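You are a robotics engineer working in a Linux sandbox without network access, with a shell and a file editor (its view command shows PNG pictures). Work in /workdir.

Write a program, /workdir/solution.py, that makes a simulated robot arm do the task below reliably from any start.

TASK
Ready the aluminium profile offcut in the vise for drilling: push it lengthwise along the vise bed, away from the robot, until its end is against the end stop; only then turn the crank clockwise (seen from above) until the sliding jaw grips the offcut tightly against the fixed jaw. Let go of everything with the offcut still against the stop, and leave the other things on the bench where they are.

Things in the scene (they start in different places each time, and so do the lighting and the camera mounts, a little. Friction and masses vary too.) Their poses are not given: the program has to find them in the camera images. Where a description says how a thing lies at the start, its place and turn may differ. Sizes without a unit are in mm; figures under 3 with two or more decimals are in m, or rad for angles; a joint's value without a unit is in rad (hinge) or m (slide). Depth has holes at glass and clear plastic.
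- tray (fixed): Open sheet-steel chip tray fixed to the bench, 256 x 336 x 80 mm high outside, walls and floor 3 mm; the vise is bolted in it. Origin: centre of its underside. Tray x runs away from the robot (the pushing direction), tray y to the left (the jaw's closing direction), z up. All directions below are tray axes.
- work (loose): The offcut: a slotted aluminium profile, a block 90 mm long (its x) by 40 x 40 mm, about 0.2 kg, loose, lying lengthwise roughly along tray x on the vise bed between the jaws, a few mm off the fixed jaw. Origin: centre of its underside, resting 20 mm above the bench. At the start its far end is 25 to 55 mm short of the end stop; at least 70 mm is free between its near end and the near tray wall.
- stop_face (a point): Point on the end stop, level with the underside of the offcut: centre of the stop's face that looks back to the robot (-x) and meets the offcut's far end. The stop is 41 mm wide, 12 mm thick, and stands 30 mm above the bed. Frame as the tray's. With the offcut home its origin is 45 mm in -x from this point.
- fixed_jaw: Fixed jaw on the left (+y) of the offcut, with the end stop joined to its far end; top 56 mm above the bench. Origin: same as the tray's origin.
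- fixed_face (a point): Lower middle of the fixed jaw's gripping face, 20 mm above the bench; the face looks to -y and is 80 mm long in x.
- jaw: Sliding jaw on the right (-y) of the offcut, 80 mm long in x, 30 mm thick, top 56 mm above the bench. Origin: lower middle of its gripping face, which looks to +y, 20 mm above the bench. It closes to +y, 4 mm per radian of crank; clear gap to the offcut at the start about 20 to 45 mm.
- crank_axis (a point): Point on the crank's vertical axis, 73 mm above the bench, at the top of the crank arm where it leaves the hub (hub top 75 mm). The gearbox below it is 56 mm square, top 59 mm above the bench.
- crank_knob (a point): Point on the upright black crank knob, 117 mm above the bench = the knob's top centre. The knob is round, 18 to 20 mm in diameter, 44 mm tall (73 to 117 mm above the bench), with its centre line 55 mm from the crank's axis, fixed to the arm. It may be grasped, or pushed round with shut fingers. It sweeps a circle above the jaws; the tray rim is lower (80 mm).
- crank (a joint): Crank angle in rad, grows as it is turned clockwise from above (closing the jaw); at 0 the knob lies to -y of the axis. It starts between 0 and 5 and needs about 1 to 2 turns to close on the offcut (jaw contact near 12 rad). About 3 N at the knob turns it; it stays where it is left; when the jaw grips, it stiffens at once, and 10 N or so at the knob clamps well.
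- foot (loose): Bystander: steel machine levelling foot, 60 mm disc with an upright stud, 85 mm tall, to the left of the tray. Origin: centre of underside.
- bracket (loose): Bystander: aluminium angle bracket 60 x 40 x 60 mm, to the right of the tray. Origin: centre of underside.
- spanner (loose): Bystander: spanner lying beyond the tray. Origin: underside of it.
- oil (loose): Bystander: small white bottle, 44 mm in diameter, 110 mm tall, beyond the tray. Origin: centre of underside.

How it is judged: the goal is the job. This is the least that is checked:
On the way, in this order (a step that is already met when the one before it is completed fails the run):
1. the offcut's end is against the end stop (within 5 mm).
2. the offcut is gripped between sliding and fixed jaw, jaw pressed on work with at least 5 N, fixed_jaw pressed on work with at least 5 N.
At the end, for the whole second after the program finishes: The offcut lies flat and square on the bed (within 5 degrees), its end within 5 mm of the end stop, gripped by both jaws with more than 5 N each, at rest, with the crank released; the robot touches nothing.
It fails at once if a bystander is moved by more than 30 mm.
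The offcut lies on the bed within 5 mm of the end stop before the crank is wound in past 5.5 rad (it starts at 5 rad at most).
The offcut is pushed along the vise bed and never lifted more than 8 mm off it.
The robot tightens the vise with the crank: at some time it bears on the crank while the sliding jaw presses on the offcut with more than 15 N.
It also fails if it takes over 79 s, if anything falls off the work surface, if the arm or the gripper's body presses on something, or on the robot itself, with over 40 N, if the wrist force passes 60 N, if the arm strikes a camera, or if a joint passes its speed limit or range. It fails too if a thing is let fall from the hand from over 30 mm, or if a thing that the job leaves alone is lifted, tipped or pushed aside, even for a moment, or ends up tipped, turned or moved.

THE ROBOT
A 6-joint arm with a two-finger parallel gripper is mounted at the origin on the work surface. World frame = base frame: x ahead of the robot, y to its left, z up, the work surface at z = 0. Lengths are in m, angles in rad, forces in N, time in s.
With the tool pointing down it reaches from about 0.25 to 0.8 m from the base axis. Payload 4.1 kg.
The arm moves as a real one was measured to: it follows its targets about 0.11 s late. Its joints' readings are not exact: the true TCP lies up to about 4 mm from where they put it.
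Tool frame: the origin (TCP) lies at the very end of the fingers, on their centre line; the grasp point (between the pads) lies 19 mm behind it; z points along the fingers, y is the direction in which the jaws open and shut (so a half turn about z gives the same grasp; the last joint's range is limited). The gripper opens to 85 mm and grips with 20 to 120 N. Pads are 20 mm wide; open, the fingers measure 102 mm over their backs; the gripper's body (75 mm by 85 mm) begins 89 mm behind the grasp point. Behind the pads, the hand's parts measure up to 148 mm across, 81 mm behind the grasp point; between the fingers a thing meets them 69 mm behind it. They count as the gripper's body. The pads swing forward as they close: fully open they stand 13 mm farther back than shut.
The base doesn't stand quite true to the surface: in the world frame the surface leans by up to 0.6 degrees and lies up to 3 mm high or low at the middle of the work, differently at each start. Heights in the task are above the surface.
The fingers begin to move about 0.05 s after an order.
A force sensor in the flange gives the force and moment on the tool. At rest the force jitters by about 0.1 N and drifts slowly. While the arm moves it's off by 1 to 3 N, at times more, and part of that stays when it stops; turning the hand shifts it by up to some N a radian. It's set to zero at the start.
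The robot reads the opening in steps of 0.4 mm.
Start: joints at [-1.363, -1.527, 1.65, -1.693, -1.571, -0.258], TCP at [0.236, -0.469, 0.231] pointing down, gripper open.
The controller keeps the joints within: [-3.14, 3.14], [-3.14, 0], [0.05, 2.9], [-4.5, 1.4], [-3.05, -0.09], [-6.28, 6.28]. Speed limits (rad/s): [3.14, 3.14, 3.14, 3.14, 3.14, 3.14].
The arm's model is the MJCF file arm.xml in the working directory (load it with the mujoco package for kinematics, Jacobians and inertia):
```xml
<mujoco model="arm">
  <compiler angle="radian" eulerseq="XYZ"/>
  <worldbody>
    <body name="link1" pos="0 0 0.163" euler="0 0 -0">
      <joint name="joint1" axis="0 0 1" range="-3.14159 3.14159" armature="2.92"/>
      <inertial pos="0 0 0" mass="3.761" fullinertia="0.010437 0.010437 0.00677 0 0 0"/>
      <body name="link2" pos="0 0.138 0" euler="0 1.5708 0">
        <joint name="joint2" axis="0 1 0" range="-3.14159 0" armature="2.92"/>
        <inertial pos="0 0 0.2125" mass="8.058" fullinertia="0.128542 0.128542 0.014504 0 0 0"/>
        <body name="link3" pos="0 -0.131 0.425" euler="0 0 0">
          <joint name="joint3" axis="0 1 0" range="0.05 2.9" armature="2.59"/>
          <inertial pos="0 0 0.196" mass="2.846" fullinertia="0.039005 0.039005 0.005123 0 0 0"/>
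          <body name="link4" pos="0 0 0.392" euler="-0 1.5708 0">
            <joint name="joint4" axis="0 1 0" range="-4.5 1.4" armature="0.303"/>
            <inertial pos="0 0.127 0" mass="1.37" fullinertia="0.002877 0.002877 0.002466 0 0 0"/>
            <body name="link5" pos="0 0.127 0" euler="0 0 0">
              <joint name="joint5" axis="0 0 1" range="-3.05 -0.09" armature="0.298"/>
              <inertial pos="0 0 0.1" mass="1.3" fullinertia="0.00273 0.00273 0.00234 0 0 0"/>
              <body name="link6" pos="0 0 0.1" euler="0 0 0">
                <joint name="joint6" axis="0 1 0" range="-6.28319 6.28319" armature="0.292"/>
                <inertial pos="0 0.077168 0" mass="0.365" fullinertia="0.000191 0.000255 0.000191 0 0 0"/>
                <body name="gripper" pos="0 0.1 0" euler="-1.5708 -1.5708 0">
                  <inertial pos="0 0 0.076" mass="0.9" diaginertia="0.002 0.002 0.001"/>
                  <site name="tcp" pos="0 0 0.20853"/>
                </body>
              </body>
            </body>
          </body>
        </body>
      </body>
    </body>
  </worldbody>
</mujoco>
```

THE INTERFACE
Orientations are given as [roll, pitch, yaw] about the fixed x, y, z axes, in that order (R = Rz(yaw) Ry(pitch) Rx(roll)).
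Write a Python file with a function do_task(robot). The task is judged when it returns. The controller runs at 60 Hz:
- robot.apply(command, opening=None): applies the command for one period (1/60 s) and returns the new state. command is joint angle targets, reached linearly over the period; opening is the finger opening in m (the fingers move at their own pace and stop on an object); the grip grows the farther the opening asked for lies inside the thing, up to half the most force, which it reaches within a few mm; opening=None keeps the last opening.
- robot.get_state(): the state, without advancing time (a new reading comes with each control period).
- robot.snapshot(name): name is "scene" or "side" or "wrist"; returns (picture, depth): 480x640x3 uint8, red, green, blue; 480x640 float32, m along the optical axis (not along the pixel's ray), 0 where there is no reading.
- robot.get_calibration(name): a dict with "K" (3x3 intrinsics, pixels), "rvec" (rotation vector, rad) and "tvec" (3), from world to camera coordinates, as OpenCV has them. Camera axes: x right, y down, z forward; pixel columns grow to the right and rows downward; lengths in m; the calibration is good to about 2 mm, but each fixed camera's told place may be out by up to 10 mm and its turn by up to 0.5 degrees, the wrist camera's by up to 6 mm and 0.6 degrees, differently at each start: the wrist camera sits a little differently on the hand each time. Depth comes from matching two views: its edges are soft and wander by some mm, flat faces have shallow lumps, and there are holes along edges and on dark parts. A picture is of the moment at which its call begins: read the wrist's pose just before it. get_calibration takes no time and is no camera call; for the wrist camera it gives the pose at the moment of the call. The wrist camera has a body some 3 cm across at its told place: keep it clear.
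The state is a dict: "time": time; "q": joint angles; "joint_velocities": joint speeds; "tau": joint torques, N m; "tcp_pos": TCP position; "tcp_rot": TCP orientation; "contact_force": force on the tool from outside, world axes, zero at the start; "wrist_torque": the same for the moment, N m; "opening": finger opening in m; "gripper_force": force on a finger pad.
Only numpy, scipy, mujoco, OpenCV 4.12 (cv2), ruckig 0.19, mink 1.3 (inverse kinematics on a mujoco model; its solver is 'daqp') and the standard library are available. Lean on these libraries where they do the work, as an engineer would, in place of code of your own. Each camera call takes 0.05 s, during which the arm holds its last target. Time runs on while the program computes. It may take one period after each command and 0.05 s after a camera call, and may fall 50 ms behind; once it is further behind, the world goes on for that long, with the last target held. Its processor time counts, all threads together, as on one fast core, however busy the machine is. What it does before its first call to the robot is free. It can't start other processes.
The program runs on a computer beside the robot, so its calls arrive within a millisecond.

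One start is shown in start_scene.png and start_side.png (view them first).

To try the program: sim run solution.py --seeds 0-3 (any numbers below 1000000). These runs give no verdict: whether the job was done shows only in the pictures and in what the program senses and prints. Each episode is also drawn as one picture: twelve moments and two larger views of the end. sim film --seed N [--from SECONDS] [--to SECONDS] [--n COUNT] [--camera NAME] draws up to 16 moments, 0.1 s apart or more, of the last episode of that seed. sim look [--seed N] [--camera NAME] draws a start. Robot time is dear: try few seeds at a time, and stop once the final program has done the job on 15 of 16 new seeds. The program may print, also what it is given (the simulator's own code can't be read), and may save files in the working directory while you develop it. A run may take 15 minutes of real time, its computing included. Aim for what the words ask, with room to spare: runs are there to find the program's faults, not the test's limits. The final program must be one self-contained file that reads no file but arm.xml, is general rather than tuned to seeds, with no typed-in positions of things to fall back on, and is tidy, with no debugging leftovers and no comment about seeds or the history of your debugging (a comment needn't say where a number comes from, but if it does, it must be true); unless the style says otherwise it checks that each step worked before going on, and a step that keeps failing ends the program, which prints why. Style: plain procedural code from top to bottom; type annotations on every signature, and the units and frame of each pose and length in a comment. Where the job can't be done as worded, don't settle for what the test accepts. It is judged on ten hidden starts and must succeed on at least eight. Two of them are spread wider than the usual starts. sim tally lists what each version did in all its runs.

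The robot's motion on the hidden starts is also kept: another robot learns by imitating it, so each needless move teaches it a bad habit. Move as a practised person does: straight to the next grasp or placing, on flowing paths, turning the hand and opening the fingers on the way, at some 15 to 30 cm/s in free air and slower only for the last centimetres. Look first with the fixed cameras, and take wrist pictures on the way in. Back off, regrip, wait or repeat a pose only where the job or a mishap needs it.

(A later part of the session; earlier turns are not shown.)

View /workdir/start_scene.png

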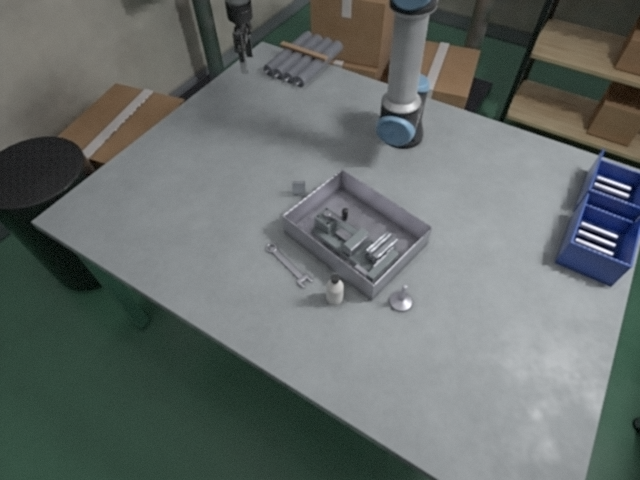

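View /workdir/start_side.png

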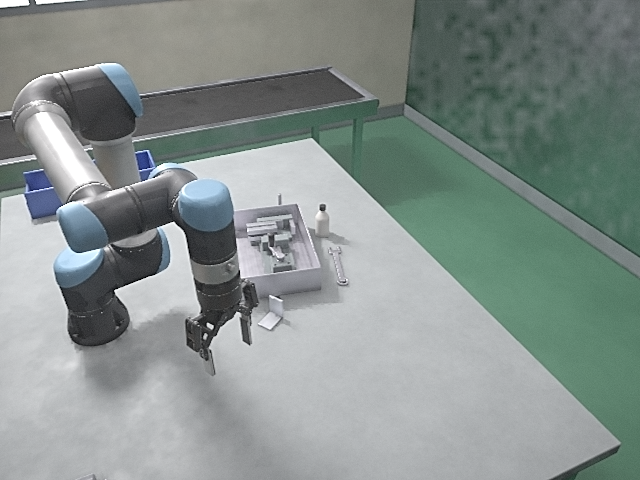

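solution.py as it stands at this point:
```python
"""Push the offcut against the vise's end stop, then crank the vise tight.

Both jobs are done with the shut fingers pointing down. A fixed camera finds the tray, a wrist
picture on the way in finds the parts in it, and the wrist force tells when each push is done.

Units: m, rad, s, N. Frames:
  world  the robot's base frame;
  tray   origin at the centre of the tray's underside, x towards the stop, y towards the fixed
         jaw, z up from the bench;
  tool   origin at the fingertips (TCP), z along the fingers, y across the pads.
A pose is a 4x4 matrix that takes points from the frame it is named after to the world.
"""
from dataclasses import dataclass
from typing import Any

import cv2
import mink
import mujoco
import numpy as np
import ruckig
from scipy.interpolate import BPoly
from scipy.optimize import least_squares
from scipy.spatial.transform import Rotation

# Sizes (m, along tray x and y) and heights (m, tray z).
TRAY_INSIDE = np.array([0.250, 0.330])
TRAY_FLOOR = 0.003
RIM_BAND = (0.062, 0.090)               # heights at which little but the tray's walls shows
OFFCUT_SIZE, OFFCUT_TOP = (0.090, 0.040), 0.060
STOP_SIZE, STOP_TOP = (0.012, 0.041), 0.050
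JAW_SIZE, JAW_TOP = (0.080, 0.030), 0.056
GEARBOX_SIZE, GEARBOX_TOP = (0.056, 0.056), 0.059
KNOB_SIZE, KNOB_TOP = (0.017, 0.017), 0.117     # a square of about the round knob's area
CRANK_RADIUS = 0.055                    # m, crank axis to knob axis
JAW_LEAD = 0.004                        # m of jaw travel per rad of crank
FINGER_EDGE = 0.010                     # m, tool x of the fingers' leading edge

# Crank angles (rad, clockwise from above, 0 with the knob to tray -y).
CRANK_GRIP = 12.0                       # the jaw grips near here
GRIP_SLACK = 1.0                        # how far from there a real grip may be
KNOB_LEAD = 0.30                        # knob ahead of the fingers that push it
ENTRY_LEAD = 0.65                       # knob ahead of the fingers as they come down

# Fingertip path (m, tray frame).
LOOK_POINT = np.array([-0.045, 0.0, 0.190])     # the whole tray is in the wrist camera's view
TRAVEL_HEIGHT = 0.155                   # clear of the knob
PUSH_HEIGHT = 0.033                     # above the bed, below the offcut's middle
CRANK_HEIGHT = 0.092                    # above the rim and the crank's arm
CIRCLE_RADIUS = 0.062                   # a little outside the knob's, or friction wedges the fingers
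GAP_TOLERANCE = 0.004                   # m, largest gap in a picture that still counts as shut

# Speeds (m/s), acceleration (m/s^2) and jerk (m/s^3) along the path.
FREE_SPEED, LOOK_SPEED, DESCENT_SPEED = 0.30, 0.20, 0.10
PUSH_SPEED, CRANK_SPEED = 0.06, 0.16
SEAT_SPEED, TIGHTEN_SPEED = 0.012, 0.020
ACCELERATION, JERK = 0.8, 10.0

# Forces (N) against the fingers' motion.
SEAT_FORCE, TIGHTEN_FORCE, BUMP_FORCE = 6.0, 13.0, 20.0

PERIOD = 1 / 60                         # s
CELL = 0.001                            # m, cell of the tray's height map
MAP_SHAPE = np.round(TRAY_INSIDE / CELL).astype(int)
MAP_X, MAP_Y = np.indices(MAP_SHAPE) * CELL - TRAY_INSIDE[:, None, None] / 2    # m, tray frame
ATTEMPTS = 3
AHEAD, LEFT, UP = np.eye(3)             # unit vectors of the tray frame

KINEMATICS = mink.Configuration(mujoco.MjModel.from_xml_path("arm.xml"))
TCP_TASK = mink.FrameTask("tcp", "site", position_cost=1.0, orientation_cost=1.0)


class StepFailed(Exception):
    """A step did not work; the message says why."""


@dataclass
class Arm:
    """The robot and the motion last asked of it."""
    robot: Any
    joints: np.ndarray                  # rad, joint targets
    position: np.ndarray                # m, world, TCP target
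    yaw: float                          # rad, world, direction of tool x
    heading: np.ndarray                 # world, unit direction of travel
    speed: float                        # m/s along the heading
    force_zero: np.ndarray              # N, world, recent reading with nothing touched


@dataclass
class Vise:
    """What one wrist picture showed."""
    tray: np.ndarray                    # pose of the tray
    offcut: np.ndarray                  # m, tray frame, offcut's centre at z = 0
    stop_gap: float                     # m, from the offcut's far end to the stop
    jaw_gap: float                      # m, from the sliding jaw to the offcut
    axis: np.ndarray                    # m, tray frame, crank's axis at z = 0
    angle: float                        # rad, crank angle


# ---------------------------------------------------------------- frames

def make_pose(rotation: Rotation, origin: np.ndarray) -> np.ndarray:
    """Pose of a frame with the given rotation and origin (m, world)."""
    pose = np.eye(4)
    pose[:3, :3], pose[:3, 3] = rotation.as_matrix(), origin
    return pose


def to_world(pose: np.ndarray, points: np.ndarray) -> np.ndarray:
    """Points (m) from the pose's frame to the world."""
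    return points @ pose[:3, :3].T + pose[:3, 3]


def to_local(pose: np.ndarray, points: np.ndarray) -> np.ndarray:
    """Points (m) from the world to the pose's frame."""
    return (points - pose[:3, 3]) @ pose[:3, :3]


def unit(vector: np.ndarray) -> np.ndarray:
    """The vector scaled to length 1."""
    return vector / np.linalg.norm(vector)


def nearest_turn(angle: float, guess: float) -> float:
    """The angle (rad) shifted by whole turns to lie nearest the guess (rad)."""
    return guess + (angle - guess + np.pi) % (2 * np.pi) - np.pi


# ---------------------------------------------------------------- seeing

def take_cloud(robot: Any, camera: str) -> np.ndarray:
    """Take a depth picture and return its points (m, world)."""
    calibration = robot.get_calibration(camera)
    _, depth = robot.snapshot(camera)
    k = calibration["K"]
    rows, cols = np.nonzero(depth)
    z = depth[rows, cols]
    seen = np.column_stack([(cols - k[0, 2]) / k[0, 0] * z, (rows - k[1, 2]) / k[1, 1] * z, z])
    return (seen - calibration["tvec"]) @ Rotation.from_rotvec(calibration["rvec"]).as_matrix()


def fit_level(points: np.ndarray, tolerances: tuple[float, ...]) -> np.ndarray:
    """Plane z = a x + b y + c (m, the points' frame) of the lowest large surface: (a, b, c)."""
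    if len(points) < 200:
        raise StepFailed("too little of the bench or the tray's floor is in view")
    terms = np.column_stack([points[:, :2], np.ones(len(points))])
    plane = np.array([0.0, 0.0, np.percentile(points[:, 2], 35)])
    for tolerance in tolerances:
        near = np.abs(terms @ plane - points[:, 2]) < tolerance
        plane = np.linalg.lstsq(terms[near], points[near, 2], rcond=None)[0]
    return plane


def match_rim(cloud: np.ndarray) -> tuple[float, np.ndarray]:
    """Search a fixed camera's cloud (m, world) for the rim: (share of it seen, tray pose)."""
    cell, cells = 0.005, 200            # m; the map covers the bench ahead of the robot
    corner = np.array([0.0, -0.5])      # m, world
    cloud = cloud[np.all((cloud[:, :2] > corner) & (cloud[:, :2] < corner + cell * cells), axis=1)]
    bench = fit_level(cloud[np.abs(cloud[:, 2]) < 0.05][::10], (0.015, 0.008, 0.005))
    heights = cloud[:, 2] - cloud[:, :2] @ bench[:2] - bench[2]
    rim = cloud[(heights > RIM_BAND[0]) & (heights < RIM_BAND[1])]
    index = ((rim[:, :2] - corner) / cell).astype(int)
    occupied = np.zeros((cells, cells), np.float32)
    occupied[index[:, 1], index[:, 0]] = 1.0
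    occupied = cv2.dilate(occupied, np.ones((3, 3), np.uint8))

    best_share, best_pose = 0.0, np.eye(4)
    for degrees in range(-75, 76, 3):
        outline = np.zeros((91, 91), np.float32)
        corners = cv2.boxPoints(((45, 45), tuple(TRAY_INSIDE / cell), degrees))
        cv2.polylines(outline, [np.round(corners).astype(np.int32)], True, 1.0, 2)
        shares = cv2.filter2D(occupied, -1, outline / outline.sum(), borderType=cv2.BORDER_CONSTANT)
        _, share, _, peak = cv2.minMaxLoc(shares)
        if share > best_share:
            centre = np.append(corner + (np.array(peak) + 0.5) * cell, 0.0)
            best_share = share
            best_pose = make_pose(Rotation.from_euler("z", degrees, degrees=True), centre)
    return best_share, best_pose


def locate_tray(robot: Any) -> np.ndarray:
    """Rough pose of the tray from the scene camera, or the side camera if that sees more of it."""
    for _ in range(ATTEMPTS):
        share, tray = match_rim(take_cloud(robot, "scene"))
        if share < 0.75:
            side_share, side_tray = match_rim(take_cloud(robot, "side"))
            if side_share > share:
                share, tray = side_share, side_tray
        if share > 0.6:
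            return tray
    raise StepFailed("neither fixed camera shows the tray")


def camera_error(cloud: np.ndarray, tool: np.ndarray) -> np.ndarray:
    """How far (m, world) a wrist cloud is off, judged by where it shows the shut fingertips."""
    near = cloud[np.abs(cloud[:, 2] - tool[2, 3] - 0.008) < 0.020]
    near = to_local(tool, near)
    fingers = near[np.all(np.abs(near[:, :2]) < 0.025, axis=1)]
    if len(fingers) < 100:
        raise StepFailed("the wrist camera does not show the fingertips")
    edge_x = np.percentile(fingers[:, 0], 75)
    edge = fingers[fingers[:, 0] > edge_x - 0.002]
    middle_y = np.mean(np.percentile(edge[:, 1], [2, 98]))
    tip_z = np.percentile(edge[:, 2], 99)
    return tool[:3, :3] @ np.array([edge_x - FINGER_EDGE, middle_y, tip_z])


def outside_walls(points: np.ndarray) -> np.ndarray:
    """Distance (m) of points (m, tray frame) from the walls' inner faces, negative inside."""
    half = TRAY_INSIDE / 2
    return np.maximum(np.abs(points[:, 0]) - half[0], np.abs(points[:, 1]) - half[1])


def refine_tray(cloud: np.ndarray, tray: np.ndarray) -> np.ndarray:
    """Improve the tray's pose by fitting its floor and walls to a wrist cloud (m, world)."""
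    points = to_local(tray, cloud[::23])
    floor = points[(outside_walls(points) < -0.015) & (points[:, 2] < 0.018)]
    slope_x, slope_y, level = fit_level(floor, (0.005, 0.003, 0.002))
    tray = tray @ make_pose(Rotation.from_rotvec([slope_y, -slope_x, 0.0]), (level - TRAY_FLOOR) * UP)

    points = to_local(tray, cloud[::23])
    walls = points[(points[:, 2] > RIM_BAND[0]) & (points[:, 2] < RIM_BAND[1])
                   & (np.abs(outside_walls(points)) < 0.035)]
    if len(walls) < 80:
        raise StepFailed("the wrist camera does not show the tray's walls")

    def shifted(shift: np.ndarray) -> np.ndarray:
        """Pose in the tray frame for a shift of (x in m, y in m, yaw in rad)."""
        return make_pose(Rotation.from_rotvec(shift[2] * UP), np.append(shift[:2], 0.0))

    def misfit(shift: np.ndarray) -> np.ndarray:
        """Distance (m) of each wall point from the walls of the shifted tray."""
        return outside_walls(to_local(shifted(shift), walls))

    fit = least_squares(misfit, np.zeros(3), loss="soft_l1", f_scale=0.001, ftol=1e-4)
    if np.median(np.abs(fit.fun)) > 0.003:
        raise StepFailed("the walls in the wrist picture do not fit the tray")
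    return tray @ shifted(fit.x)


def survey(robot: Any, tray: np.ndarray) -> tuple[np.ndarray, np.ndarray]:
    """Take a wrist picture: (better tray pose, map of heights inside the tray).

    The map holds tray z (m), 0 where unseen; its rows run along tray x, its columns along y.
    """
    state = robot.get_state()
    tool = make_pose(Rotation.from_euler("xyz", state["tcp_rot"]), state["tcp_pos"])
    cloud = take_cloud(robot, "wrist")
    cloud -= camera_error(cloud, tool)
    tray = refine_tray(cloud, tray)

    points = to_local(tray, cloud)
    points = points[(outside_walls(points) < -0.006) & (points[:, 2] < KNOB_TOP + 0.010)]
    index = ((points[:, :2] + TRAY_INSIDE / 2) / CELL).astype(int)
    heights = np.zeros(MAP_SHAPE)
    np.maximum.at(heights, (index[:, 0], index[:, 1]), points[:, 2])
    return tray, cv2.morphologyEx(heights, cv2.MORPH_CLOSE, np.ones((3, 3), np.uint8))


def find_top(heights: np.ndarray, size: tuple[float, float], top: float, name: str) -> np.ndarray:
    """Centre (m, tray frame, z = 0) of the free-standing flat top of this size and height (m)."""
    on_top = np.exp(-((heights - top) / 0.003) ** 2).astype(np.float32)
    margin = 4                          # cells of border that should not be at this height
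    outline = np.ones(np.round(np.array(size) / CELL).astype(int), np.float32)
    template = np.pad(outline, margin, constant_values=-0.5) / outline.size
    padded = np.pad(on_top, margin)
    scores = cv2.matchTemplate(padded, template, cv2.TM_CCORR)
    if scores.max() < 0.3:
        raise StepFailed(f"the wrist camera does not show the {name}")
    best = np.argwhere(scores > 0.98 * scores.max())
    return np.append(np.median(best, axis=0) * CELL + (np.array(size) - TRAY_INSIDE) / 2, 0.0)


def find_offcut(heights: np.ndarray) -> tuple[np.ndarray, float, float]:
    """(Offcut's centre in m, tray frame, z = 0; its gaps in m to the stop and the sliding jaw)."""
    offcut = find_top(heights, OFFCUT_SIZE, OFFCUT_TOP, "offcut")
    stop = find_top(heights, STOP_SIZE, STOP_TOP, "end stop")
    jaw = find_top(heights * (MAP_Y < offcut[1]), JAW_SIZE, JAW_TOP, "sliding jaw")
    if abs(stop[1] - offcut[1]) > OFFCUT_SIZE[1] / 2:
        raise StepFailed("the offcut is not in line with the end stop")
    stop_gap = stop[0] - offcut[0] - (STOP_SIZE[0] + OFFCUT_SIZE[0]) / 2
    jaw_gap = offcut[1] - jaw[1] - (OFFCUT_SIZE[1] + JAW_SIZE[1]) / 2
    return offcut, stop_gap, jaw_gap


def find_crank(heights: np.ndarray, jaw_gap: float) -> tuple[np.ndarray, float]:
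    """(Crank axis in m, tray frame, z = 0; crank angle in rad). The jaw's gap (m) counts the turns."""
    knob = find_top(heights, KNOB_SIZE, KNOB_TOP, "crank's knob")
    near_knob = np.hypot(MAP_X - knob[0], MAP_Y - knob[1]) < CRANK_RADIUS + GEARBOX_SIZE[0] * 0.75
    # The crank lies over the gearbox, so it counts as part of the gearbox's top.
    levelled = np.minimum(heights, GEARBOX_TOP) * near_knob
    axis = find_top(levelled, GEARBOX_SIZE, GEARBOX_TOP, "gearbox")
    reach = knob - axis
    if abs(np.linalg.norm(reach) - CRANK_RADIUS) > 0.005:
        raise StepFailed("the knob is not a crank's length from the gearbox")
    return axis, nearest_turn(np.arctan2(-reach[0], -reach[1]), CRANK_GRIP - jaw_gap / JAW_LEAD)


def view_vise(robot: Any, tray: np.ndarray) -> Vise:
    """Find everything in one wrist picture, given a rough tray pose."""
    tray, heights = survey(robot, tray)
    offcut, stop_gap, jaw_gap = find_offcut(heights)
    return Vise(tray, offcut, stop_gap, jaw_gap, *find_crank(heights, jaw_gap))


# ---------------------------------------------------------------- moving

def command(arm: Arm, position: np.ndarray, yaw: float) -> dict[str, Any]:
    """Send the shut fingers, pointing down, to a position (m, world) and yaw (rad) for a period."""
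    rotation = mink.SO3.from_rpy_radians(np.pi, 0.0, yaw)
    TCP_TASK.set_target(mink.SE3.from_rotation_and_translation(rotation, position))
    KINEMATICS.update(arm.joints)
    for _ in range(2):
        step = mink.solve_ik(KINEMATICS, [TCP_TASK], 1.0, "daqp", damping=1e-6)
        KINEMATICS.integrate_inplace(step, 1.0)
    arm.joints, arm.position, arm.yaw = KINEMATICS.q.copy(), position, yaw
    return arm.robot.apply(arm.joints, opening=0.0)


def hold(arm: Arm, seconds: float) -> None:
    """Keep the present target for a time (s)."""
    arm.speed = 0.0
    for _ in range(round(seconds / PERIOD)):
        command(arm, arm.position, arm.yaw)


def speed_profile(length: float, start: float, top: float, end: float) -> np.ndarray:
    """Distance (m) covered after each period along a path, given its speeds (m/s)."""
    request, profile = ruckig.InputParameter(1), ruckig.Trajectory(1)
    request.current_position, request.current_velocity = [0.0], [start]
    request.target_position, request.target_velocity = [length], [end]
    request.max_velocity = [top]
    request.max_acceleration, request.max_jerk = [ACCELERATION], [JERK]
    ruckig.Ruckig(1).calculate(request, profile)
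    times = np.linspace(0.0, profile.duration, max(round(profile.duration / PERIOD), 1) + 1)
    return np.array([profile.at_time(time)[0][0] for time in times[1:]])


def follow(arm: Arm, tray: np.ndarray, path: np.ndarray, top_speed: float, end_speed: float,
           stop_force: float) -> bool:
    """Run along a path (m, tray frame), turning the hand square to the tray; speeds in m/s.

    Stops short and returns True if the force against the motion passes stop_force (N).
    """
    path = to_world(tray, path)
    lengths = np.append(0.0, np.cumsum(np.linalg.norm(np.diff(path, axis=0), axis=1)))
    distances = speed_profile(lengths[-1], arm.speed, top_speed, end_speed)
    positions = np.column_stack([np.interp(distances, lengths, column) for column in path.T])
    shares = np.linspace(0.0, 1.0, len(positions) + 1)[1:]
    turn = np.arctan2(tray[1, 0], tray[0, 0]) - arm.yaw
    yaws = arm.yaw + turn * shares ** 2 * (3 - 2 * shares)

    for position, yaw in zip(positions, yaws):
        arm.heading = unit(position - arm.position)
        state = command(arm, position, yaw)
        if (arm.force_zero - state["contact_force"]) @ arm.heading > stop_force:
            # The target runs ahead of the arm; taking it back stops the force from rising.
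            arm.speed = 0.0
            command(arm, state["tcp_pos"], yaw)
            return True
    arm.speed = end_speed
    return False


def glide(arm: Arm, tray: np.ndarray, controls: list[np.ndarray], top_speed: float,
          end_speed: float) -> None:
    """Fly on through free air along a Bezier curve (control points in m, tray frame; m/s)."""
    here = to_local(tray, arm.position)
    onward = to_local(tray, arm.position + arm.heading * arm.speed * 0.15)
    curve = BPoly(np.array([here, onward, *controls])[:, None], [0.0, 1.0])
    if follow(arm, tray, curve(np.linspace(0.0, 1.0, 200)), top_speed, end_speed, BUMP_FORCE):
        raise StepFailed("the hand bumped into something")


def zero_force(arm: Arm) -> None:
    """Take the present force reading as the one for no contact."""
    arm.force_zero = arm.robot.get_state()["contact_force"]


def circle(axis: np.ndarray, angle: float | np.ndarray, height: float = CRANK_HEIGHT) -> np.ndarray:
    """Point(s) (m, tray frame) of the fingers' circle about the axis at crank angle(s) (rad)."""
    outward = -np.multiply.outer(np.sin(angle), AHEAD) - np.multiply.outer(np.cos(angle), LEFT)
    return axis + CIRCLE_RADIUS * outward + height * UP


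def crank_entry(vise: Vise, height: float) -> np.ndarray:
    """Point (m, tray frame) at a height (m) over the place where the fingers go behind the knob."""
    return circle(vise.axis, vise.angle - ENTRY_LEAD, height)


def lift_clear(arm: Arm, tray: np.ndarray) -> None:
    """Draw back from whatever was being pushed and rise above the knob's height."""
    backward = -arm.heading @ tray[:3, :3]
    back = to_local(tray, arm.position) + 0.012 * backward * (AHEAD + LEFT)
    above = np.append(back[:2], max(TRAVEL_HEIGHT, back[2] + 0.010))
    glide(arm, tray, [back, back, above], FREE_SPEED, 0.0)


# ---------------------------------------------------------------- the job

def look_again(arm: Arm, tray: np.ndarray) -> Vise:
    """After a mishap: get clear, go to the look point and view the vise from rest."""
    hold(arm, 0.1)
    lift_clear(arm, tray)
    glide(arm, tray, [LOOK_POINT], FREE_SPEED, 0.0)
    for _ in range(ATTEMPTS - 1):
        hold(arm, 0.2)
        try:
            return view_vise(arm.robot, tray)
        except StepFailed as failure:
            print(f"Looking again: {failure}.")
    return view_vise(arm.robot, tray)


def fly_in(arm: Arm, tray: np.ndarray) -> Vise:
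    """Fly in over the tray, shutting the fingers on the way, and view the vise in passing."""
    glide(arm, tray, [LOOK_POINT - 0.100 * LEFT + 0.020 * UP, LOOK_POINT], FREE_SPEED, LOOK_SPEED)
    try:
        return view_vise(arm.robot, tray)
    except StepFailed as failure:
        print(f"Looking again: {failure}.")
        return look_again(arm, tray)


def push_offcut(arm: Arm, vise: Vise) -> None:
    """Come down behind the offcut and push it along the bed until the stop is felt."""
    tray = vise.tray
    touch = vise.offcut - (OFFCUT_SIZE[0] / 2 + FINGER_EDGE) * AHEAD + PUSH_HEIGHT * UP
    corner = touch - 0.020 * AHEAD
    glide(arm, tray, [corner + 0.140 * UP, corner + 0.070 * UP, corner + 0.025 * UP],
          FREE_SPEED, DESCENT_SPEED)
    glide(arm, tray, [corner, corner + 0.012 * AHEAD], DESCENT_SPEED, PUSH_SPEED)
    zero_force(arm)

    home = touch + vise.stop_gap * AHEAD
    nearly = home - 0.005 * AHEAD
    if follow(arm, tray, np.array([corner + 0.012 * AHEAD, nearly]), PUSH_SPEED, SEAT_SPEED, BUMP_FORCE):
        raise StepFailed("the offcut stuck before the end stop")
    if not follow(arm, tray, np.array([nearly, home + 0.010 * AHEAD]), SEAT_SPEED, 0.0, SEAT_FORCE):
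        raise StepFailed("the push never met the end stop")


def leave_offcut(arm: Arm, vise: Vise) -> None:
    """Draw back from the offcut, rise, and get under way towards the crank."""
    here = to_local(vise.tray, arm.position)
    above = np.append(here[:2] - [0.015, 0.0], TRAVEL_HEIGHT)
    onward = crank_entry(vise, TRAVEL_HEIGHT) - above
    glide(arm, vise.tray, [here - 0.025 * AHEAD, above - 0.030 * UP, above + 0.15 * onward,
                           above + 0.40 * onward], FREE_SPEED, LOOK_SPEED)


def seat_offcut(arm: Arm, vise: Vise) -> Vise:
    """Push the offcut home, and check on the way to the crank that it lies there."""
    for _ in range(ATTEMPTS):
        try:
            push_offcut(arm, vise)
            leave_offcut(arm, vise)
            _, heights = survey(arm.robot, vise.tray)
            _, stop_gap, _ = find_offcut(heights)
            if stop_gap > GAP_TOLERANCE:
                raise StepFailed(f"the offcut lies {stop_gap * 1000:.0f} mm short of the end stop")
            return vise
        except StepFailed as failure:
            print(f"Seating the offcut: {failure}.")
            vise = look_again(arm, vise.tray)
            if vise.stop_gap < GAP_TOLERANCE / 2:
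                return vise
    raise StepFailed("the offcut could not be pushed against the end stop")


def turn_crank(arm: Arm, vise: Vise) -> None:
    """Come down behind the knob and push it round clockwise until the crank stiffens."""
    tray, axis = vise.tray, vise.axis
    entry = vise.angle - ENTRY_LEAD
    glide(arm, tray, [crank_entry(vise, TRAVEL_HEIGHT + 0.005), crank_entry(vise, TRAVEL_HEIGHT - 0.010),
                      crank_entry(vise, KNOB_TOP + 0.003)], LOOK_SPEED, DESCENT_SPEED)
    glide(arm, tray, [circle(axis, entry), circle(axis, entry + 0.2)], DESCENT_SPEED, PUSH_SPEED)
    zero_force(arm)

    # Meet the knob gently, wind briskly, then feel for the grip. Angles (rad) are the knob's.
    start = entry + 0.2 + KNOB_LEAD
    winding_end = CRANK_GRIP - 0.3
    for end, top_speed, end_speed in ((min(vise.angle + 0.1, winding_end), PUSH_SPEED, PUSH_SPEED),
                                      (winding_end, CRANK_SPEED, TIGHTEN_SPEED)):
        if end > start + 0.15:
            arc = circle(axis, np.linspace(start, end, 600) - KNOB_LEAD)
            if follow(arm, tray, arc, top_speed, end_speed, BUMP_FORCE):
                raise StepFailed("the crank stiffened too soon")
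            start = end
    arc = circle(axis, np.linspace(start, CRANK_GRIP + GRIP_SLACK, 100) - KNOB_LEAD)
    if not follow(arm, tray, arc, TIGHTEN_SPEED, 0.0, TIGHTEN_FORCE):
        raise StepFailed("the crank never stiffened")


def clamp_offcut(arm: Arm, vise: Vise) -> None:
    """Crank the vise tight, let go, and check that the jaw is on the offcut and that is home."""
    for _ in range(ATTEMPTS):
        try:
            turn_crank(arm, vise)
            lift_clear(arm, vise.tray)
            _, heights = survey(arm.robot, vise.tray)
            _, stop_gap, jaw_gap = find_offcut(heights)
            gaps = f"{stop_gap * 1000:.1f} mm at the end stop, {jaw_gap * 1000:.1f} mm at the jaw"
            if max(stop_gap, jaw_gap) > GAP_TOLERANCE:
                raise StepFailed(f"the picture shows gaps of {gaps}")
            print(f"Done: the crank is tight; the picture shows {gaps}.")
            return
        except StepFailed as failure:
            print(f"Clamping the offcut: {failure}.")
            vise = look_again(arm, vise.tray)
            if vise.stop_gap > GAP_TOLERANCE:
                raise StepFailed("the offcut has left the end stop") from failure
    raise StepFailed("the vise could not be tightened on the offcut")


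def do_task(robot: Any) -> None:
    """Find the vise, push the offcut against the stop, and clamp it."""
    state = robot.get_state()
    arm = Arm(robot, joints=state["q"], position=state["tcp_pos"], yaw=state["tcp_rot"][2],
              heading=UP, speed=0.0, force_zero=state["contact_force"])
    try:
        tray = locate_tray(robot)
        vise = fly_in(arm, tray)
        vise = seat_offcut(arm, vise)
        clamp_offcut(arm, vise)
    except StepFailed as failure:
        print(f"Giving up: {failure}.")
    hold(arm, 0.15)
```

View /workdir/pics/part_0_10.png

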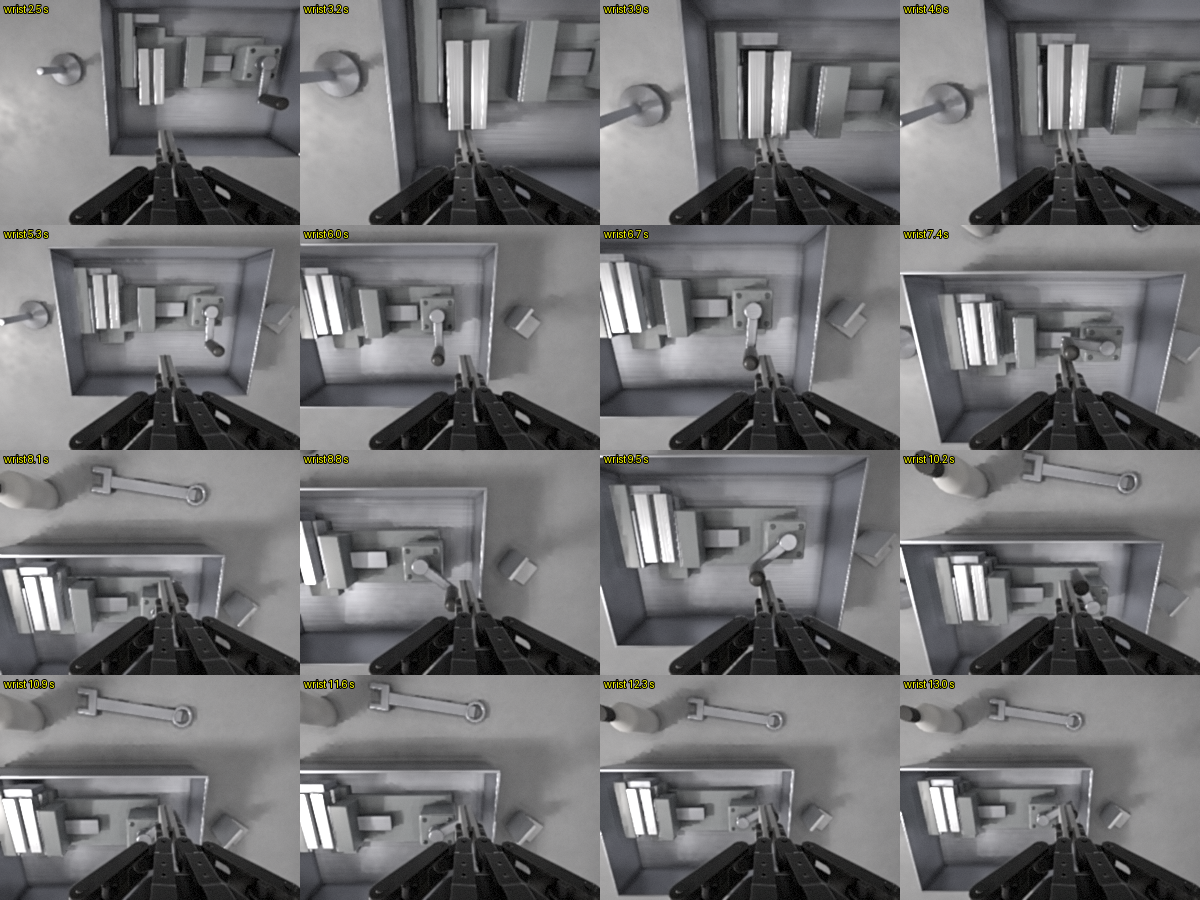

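```bash
cd /workdir; python - <<'E'
s=open('solution.py').read()
def rep(a,b):
    global s
    assert a in s,a
    s=s.replace(a,b)
rep("# how far from there a real grip may be","# how far past that to keep feeling for the grip")
rep('''    glide(arm, tray, [corner, corner + 0.012 * AHEAD], DESCENT_SPEED, PUSH_SPEED)
''','''    run_up = touch - 0.008 * AHEAD
    glide(arm, tray, [corner, run_up], DESCENT_SPEED, PUSH_SPEED)
''')
rep("np.array([corner + 0.012 * AHEAD, nearly])","np.array([run_up, nearly])")
rep('''    glide(arm, tray, [crank_entry(vise, TRAVEL_HEIGHT + 0.005), crank_entry(vise, TRAVEL_HEIGHT - 0.010),
                      crank_entry(vise, KNOB_TOP + 0.003)], LOOK_SPEED, DESCENT_SPEED)
''','''    above = crank_entry(vise, TRAVEL_HEIGHT)
    glide(arm, tray, [above + 0.005 * UP, above - 0.010 * UP, crank_entry(vise, KNOB_TOP + 0.003)],
          LOOK_SPEED, DESCENT_SPEED)
''')
rep('''    hold(arm, 0.15)
''','')
rep('''"""Crank the vise tight, let go, and check that the jaw is on the offcut and that is home."""''','''"""Crank the vise tight, let go, and check that both the jaw and the stop touch the offcut."""''')
rep('''A pose is a 4x4 matrix that takes points from the frame it is named after to the world.
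''','''A pose is a 4x4 matrix that takes points from the frame it is named after to the world.
Offsets along AHEAD, LEFT and UP are in m in the tray frame.
''')
rep('''    """Direction''' if False else '''    tray, axis = vise.tray, vise.axis
    entry = vise.angle - ENTRY_LEAD
''','''    tray, axis = vise.tray, vise.axis
    entry = vise.angle - ENTRY_LEAD     # rad; the points below are in m, tray frame
''')
rep('''    tray = vise.tray
    touch =''','''    tray = vise.tray
    # The points below are fingertip positions in m, tray frame.
    touch =''')
rep('''    here = to_local(vise.tray, arm.position)
    above = np.append(here[:2] - [0.015, 0.0], TRAVEL_HEIGHT)''','''    here = to_local(vise.tray, arm.position)        # m, tray frame, like the points below
    above = np.append(here[:2] - [0.015, 0.0], TRAVEL_HEIGHT)''')
rep('''    back = to_local(tray, arm.position) + 0.012 * backward * (AHEAD + LEFT)
''','''    back = to_local(tray, arm.position) + 0.012 * backward * (AHEAD + LEFT)     # m, tray frame
''')
open('solution.py','w').write(s)
E
cat > dev/reach.py <<'E'
import os,sys;os.chdir('/workdir');sys.path.insert(0,'.')
import numpy as np, solution as S, itertools
from scipy.spatial.transform import Rotation as Ro
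class F:
    def __init__(s):s.q=[];s.err=0
    def get_state(s):return dict(contact_force=np.zeros(3))
    def apply(s,q,opening):
        s.q.append(q);s.err=max(s.err,np.linalg.norm(S.KINEMATICS.get_transform_frame_to_world('tcp','site').translation()-s.arm.position));return s.get_state()
for x,y,yaw in itertools.product([.36,.68],[-.22,.25],[-40,40]):
    T=S.make_pose(Ro.from_euler('z',yaw,degrees=True),[x,y,0]);r=F()
    arm=r.arm=S.Arm(r,np.array([-1.363,-1.527,1.65,-1.693,-1.571,-.258]),np.array([.2358,-.469,.2312]),-1.105,S.UP,0.,np.zeros(3))
    v=S.Vise(T,np.array([-.01,.095,0]),.055,.04,np.array([.03,-.085,0]),.1)
    S.glide(arm,T,[S.LOOK_POINT-.1*S.LEFT+.02*S.UP,S.LOOK_POINT],.3,.2)
    for f in (S.push_offcut,S.leave_offcut,S.turn_crank):
        try:f(arm,v)
        except S.StepFailed:pass
    S.lift_clear(arm,T);Q=np.array(r.q)
    print(x,y,yaw,'err %.2f mm'%(r.err*1e3),'vmax %.2f'%(abs(np.diff(Q,axis=0)).max()*60),Q.min(0).round(2),Q.max(0).round(2))
E
python dev/reach.py; sim run solution.py --seeds 100-115
```

```text
0.36 -0.22 -40 err 0.00 mm vmax 0.89 [-1.36 -1.9   1.65 -2.25 -1.57 -0.5 ] [-0.63 -1.46  2.38 -1.69 -1.57  0.07]
0.36 -0.22 40 err 0.00 mm vmax 1.87 [-1.36 -2.03  1.65 -2.2  -1.57 -1.86] [-0.69 -1.32  2.52 -1.69 -1.57 -0.26]
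0.36 0.25 -40 err 0.00 mm vmax 1.21 [-1.36 -2.23  1.65 -2.22 -1.57 -0.26] [ 0.55 -1.33  2.41 -1.51 -1.57  1.25]
0.36 0.25 40 err 0.00 mm vmax 0.95 [-1.36 -2.04  1.65 -2.25 -1.57 -0.73] [ 0.51 -1.38  2.41 -1.62 -1.57 -0.18]
0.68 -0.22 -40 err 0.00 mm vmax 0.66 [-1.36 -1.53  1.05 -2.05 -1.57 -0.26] [-0.33 -0.84  1.66 -1.69 -1.57  0.36]
0.68 -0.22 40 err 0.00 mm vmax 1.50 [-1.36 -1.53  0.31 -2.16 -1.57 -1.28] [-0.43 -0.53  1.8  -1.35 -1.57 -0.26]
0.68 0.25 -40 err 0.00 mm vmax 0.77 [-1.36 -1.77  0.97 -2.01 -1.57 -0.26] [ 0.34 -0.72  1.9  -1.65 -1.57  1.03]
0.68 0.25 40 err 0.00 mm vmax 0.89 [-1.36 -1.66  0.63 -2.13 -1.57 -0.69] [ 0.29 -0.63  1.8  -1.52 -1.57 -0.26]
seed 100: ran (13.32 s, 0.1 s of it while the program computed)
  peaks (forces smoothed over 0.04 s; joint_speed as a share of its limit): {'wrist_N': 13.25, 'joint_speed': 0.23}
  printed:
    Done: the crank is tight; the picture shows 0.0 mm at the end stop, 0.5 mm at the jaw.
seed 101: ran (15.22 s, 0.09 s of it while the program computed)
  peaks (forces smoothed over 0.04 s; joint_speed as a share of its limit): {'wrist_N': 13.34, 'joint_speed': 0.23}
  printed:
    Done: the crank is tight; the picture shows 0.0 mm at the end stop, 0.5 mm at the jaw.
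seed 102: ran (12.97 s, 0.1 s of it while the program computed)
  peaks (forces smoothed over 0.04 s; joint_speed as a share of its limit): {'wrist_N': 13.1, 'joint_speed': 0.24}
  printed:
    Done: the crank is tight; the picture shows -0.5 mm at the end stop, 1.0 mm at the jaw.
seed 103: ran (12.24 s, 0.09 s of it while the program computed)
  peaks (forces smoothed over 0.04 s; joint_speed as a share of its limit): {'wrist_N': 14.8, 'joint_speed': 0.26}
  printed:
    Done: the crank is tight; the picture shows 0.0 mm at the end stop, 1.0 mm at the jaw.
seed 104: ran (13.05 s, 0.08 s of it while the program computed)
  peaks (forces smoothed over 0.04 s; joint_speed as a share of its limit): {'wrist_N': 12.64, 'joint_speed': 0.23}
  printed:
    Done: the crank is tight; the picture shows 0.0 mm at the end stop, 0.5 mm at the jaw.
seed 105: ran (13.51 s, 0.11 s of it while the program computed)
  peaks (forces smoothed over 0.04 s; joint_speed as a share of its limit): {'wrist_N': 13.54, 'joint_speed': 0.27}
  printed:
    Done: the crank is tight; the picture shows 1.0 mm at the end stop, 1.0 mm at the jaw.
seed 106: ran (13.17 s, 0.1 s of it while the program computed)
  peaks (forces smoothed over 0.04 s; joint_speed as a share of its limit): {'wrist_N': 13.02, 'joint_speed': 0.27}
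  printed:
    Done: the crank is tight; the picture shows -0.5 mm at the end stop, 0.0 mm at the jaw.
seed 107: ran (13.56 s, 0.12 s of it while the program computed)
  peaks (forces smoothed over 0.04 s; joint_speed as a share of its limit): {'wrist_N': 13.23, 'joint_speed': 0.25}
  printed:
    Done: the crank is tight; the picture shows 0.0 mm at the end stop, 0.0 mm at the jaw.
seed 108: ran (14.63 s, 0.08 s of it while the program computed)
  peaks (forces smoothed over 0.04 s; joint_speed as a share of its limit): {'wrist_N': 13.94, 'joint_speed': 0.23}
  printed:
    Done: the crank is tight; the picture shows 0.0 mm at the end stop, 0.0 mm at the jaw.
seed 109: ran (12.83 s, 0.05 s of it while the program computed)
  peaks (forces smoothed over 0.04 s; joint_speed as a share of its limit): {'wrist_N': 13.68, 'joint_speed': 0.27}
  printed:
    Done: the crank is tight; the picture shows -0.5 mm at the end stop, 1.0 mm at the jaw.
seed 110: ran (13.85 s, 0.17 s of it while the program computed)
  peaks (forces smoothed over 0.04 s; joint_speed as a share of its limit): {'wrist_N': 12.71, 'joint_speed': 0.23}
  printed:
    Done: the crank is tight; the picture shows -0.5 mm at the end stop, 1.0 mm at the jaw.
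seed 111: ran (12.57 s, 0.16 s of it while the program computed)
  peaks (forces smoothed over 0.04 s; joint_speed as a share of its limit): {'wrist_N': 15.1, 'joint_speed': 0.27}
  printed:
    Done: the crank is tight; the picture shows 0.0 mm at the end stop, 0.5 mm at the jaw.
seed 112: ran (14.84 s, 0.16 s of it while the program computed)
  peaks (forces smoothed over 0.04 s; joint_speed as a share of its limit): {'wrist_N': 13.76, 'joint_speed': 0.25}
  printed:
    Done: the crank is tight; the picture shows -0.5 mm at the end stop, 0.5 mm at the jaw.
seed 113: ran (12.99 s, 0.14 s of it while the program computed)
  peaks (forces smoothed over 0.04 s; joint_speed as a share of its limit): {'wrist_N': 14.32, 'joint_speed': 0.24}
  printed:
    Done: the crank is tight; the picture shows -0.5 mm at the end stop, 1.0 mm at the jaw.
seed 114: ran (13.37 s, 0.09 s of it while the program computed)
  peaks (forces smoothed over 0.04 s; joint_speed as a share of its limit): {'wrist_N': 14.44, 'joint_speed': 0.26}
  printed:
    Done: the crank is tight; the picture shows 0.0 mm at the end stop, 1.0 mm at the jaw.
seed 115: ran (13.11 s, 0.09 s of it while the program computed)
  peaks (forces smoothed over 0.04 s; joint_speed as a share of its limit): {'wrist_N': 14.02, 'joint_speed': 0.27}
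  printed:
    Done: the crank is tight; the picture shows 0.5 mm at the end stop, 1.0 mm at the jaw.
seed 100 drawn, picture: /workdir/pics/film_36_100.png
seed 101 drawn, picture: /workdir/pics/film_36_101.png
seed 102 drawn, picture: /workdir/pics/film_36_102.png
seed 103 drawn, picture: /workdir/pics/film_36_103.png
seed 104 drawn, picture: /workdir/pics/film_36_104.png
seed 105 drawn, picture: /workdir/pics/film_36_105.png
seed 106 drawn, picture: /workdir/pics/film_36_106.png
seed 107 drawn, picture: /workdir/pics/film_36_107.png
seed 108 drawn, picture: /workdir/pics/film_36_108.png
seed 109 drawn, picture: /workdir/pics/film_36_109.png
seed 110 drawn, picture: /workdir/pics/film_36_110.png
seed 111 drawn, picture: /workdir/pics/film_36_111.png
seed 112 drawn, picture: /workdir/pics/film_36_112.png
seed 113 drawn, picture: /workdir/pics/film_36_113.png
seed 114 drawn, picture: /workdir/pics/film_36_114.png
seed 115 drawn, picture: /workdir/pics/film_36_115.png
16 run
```

```bash
cd /workdir; python - <<'E'
import cv2,numpy as np
W=[cv2.imread(f'pics/film_36_{s}.png') for s in range(100,116)]
g=lambda T:np.vstack([np.hstack(T[i:i+4]) for i in range(0,16,4)])
cv2.imwrite('pics/a.png',g([w[800:1060,0:420] for w in W]))
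cv2.imwrite('pics/b.png',g([np.hstack([w[40:200,70:250],w[490:650,970:1150]]) for w in W]))
E
sim tally | tail -20; rm -rf __pycache__
```

View /workdir/pics/a.png

View /workdir/pics/b.png

```text
version 1, dev/cap0.py: 6 runs, on seeds 0-5; peak wrist force 0 N, highest fall 0 mm, largest shift of a thing to be left alone 0 mm
version 2, dev/cap1.py: 6 runs, on seeds 0-5; peak wrist force 3 N, highest fall 0 mm, largest shift of a thing to be left alone 0 mm
version 3, dev/logged.py: 1 runs, on seeds 0; peak wrist force 13 N, highest fall 0 mm, largest shift of a thing to be left alone 0 mm
version 4, dev/logged.py: 2 runs, on seeds 1-2; peak wrist force 16 N, highest fall 0 mm, largest shift of a thing to be left alone 0 mm
version 5, dev/logged.py: 1 runs, on seeds 3; peak wrist force 14 N, highest fall 0 mm, largest shift of a thing to be left alone 0 mm
version 6, dev/logged.py: 4 runs, on seeds 10-13; peak wrist force 14 N, highest fall 0 mm, largest shift of a thing to be left alone 0 mm
version 7, solution.py as it stands: 16 runs, on seeds 100-115; peak wrist force 15 N, highest fall 0 mm, largest shift of a thing to be left alone 0 mm
```

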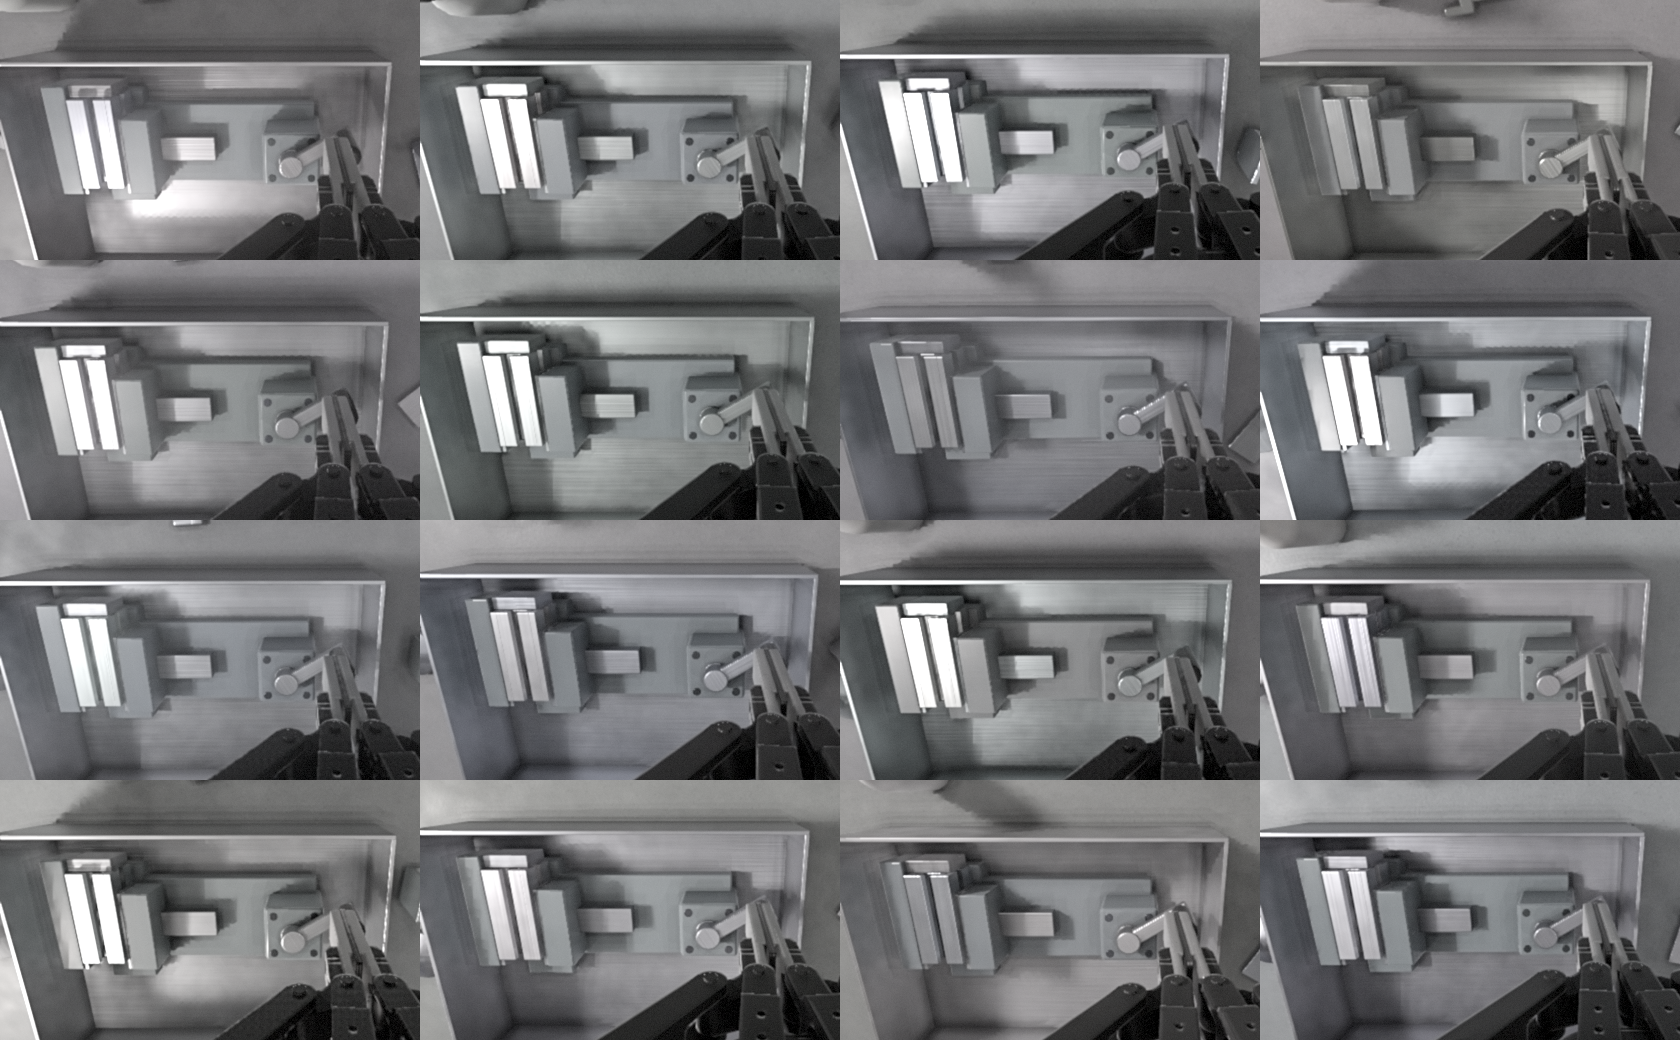

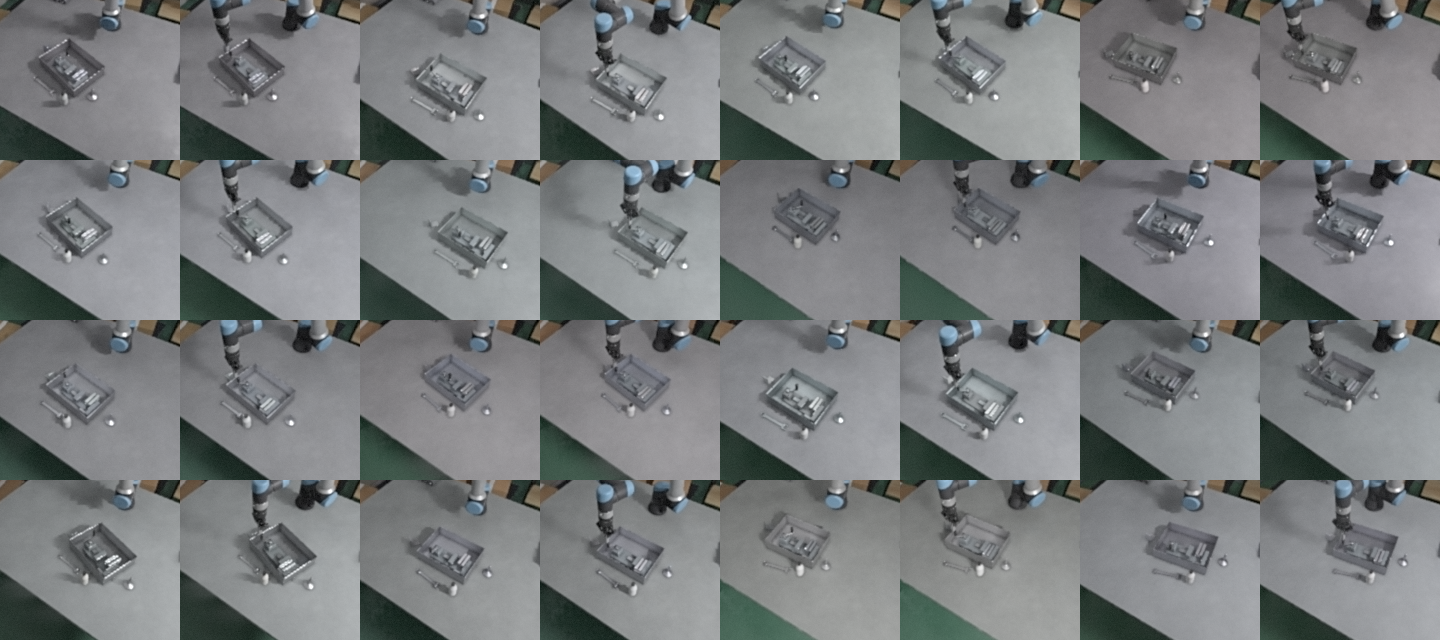

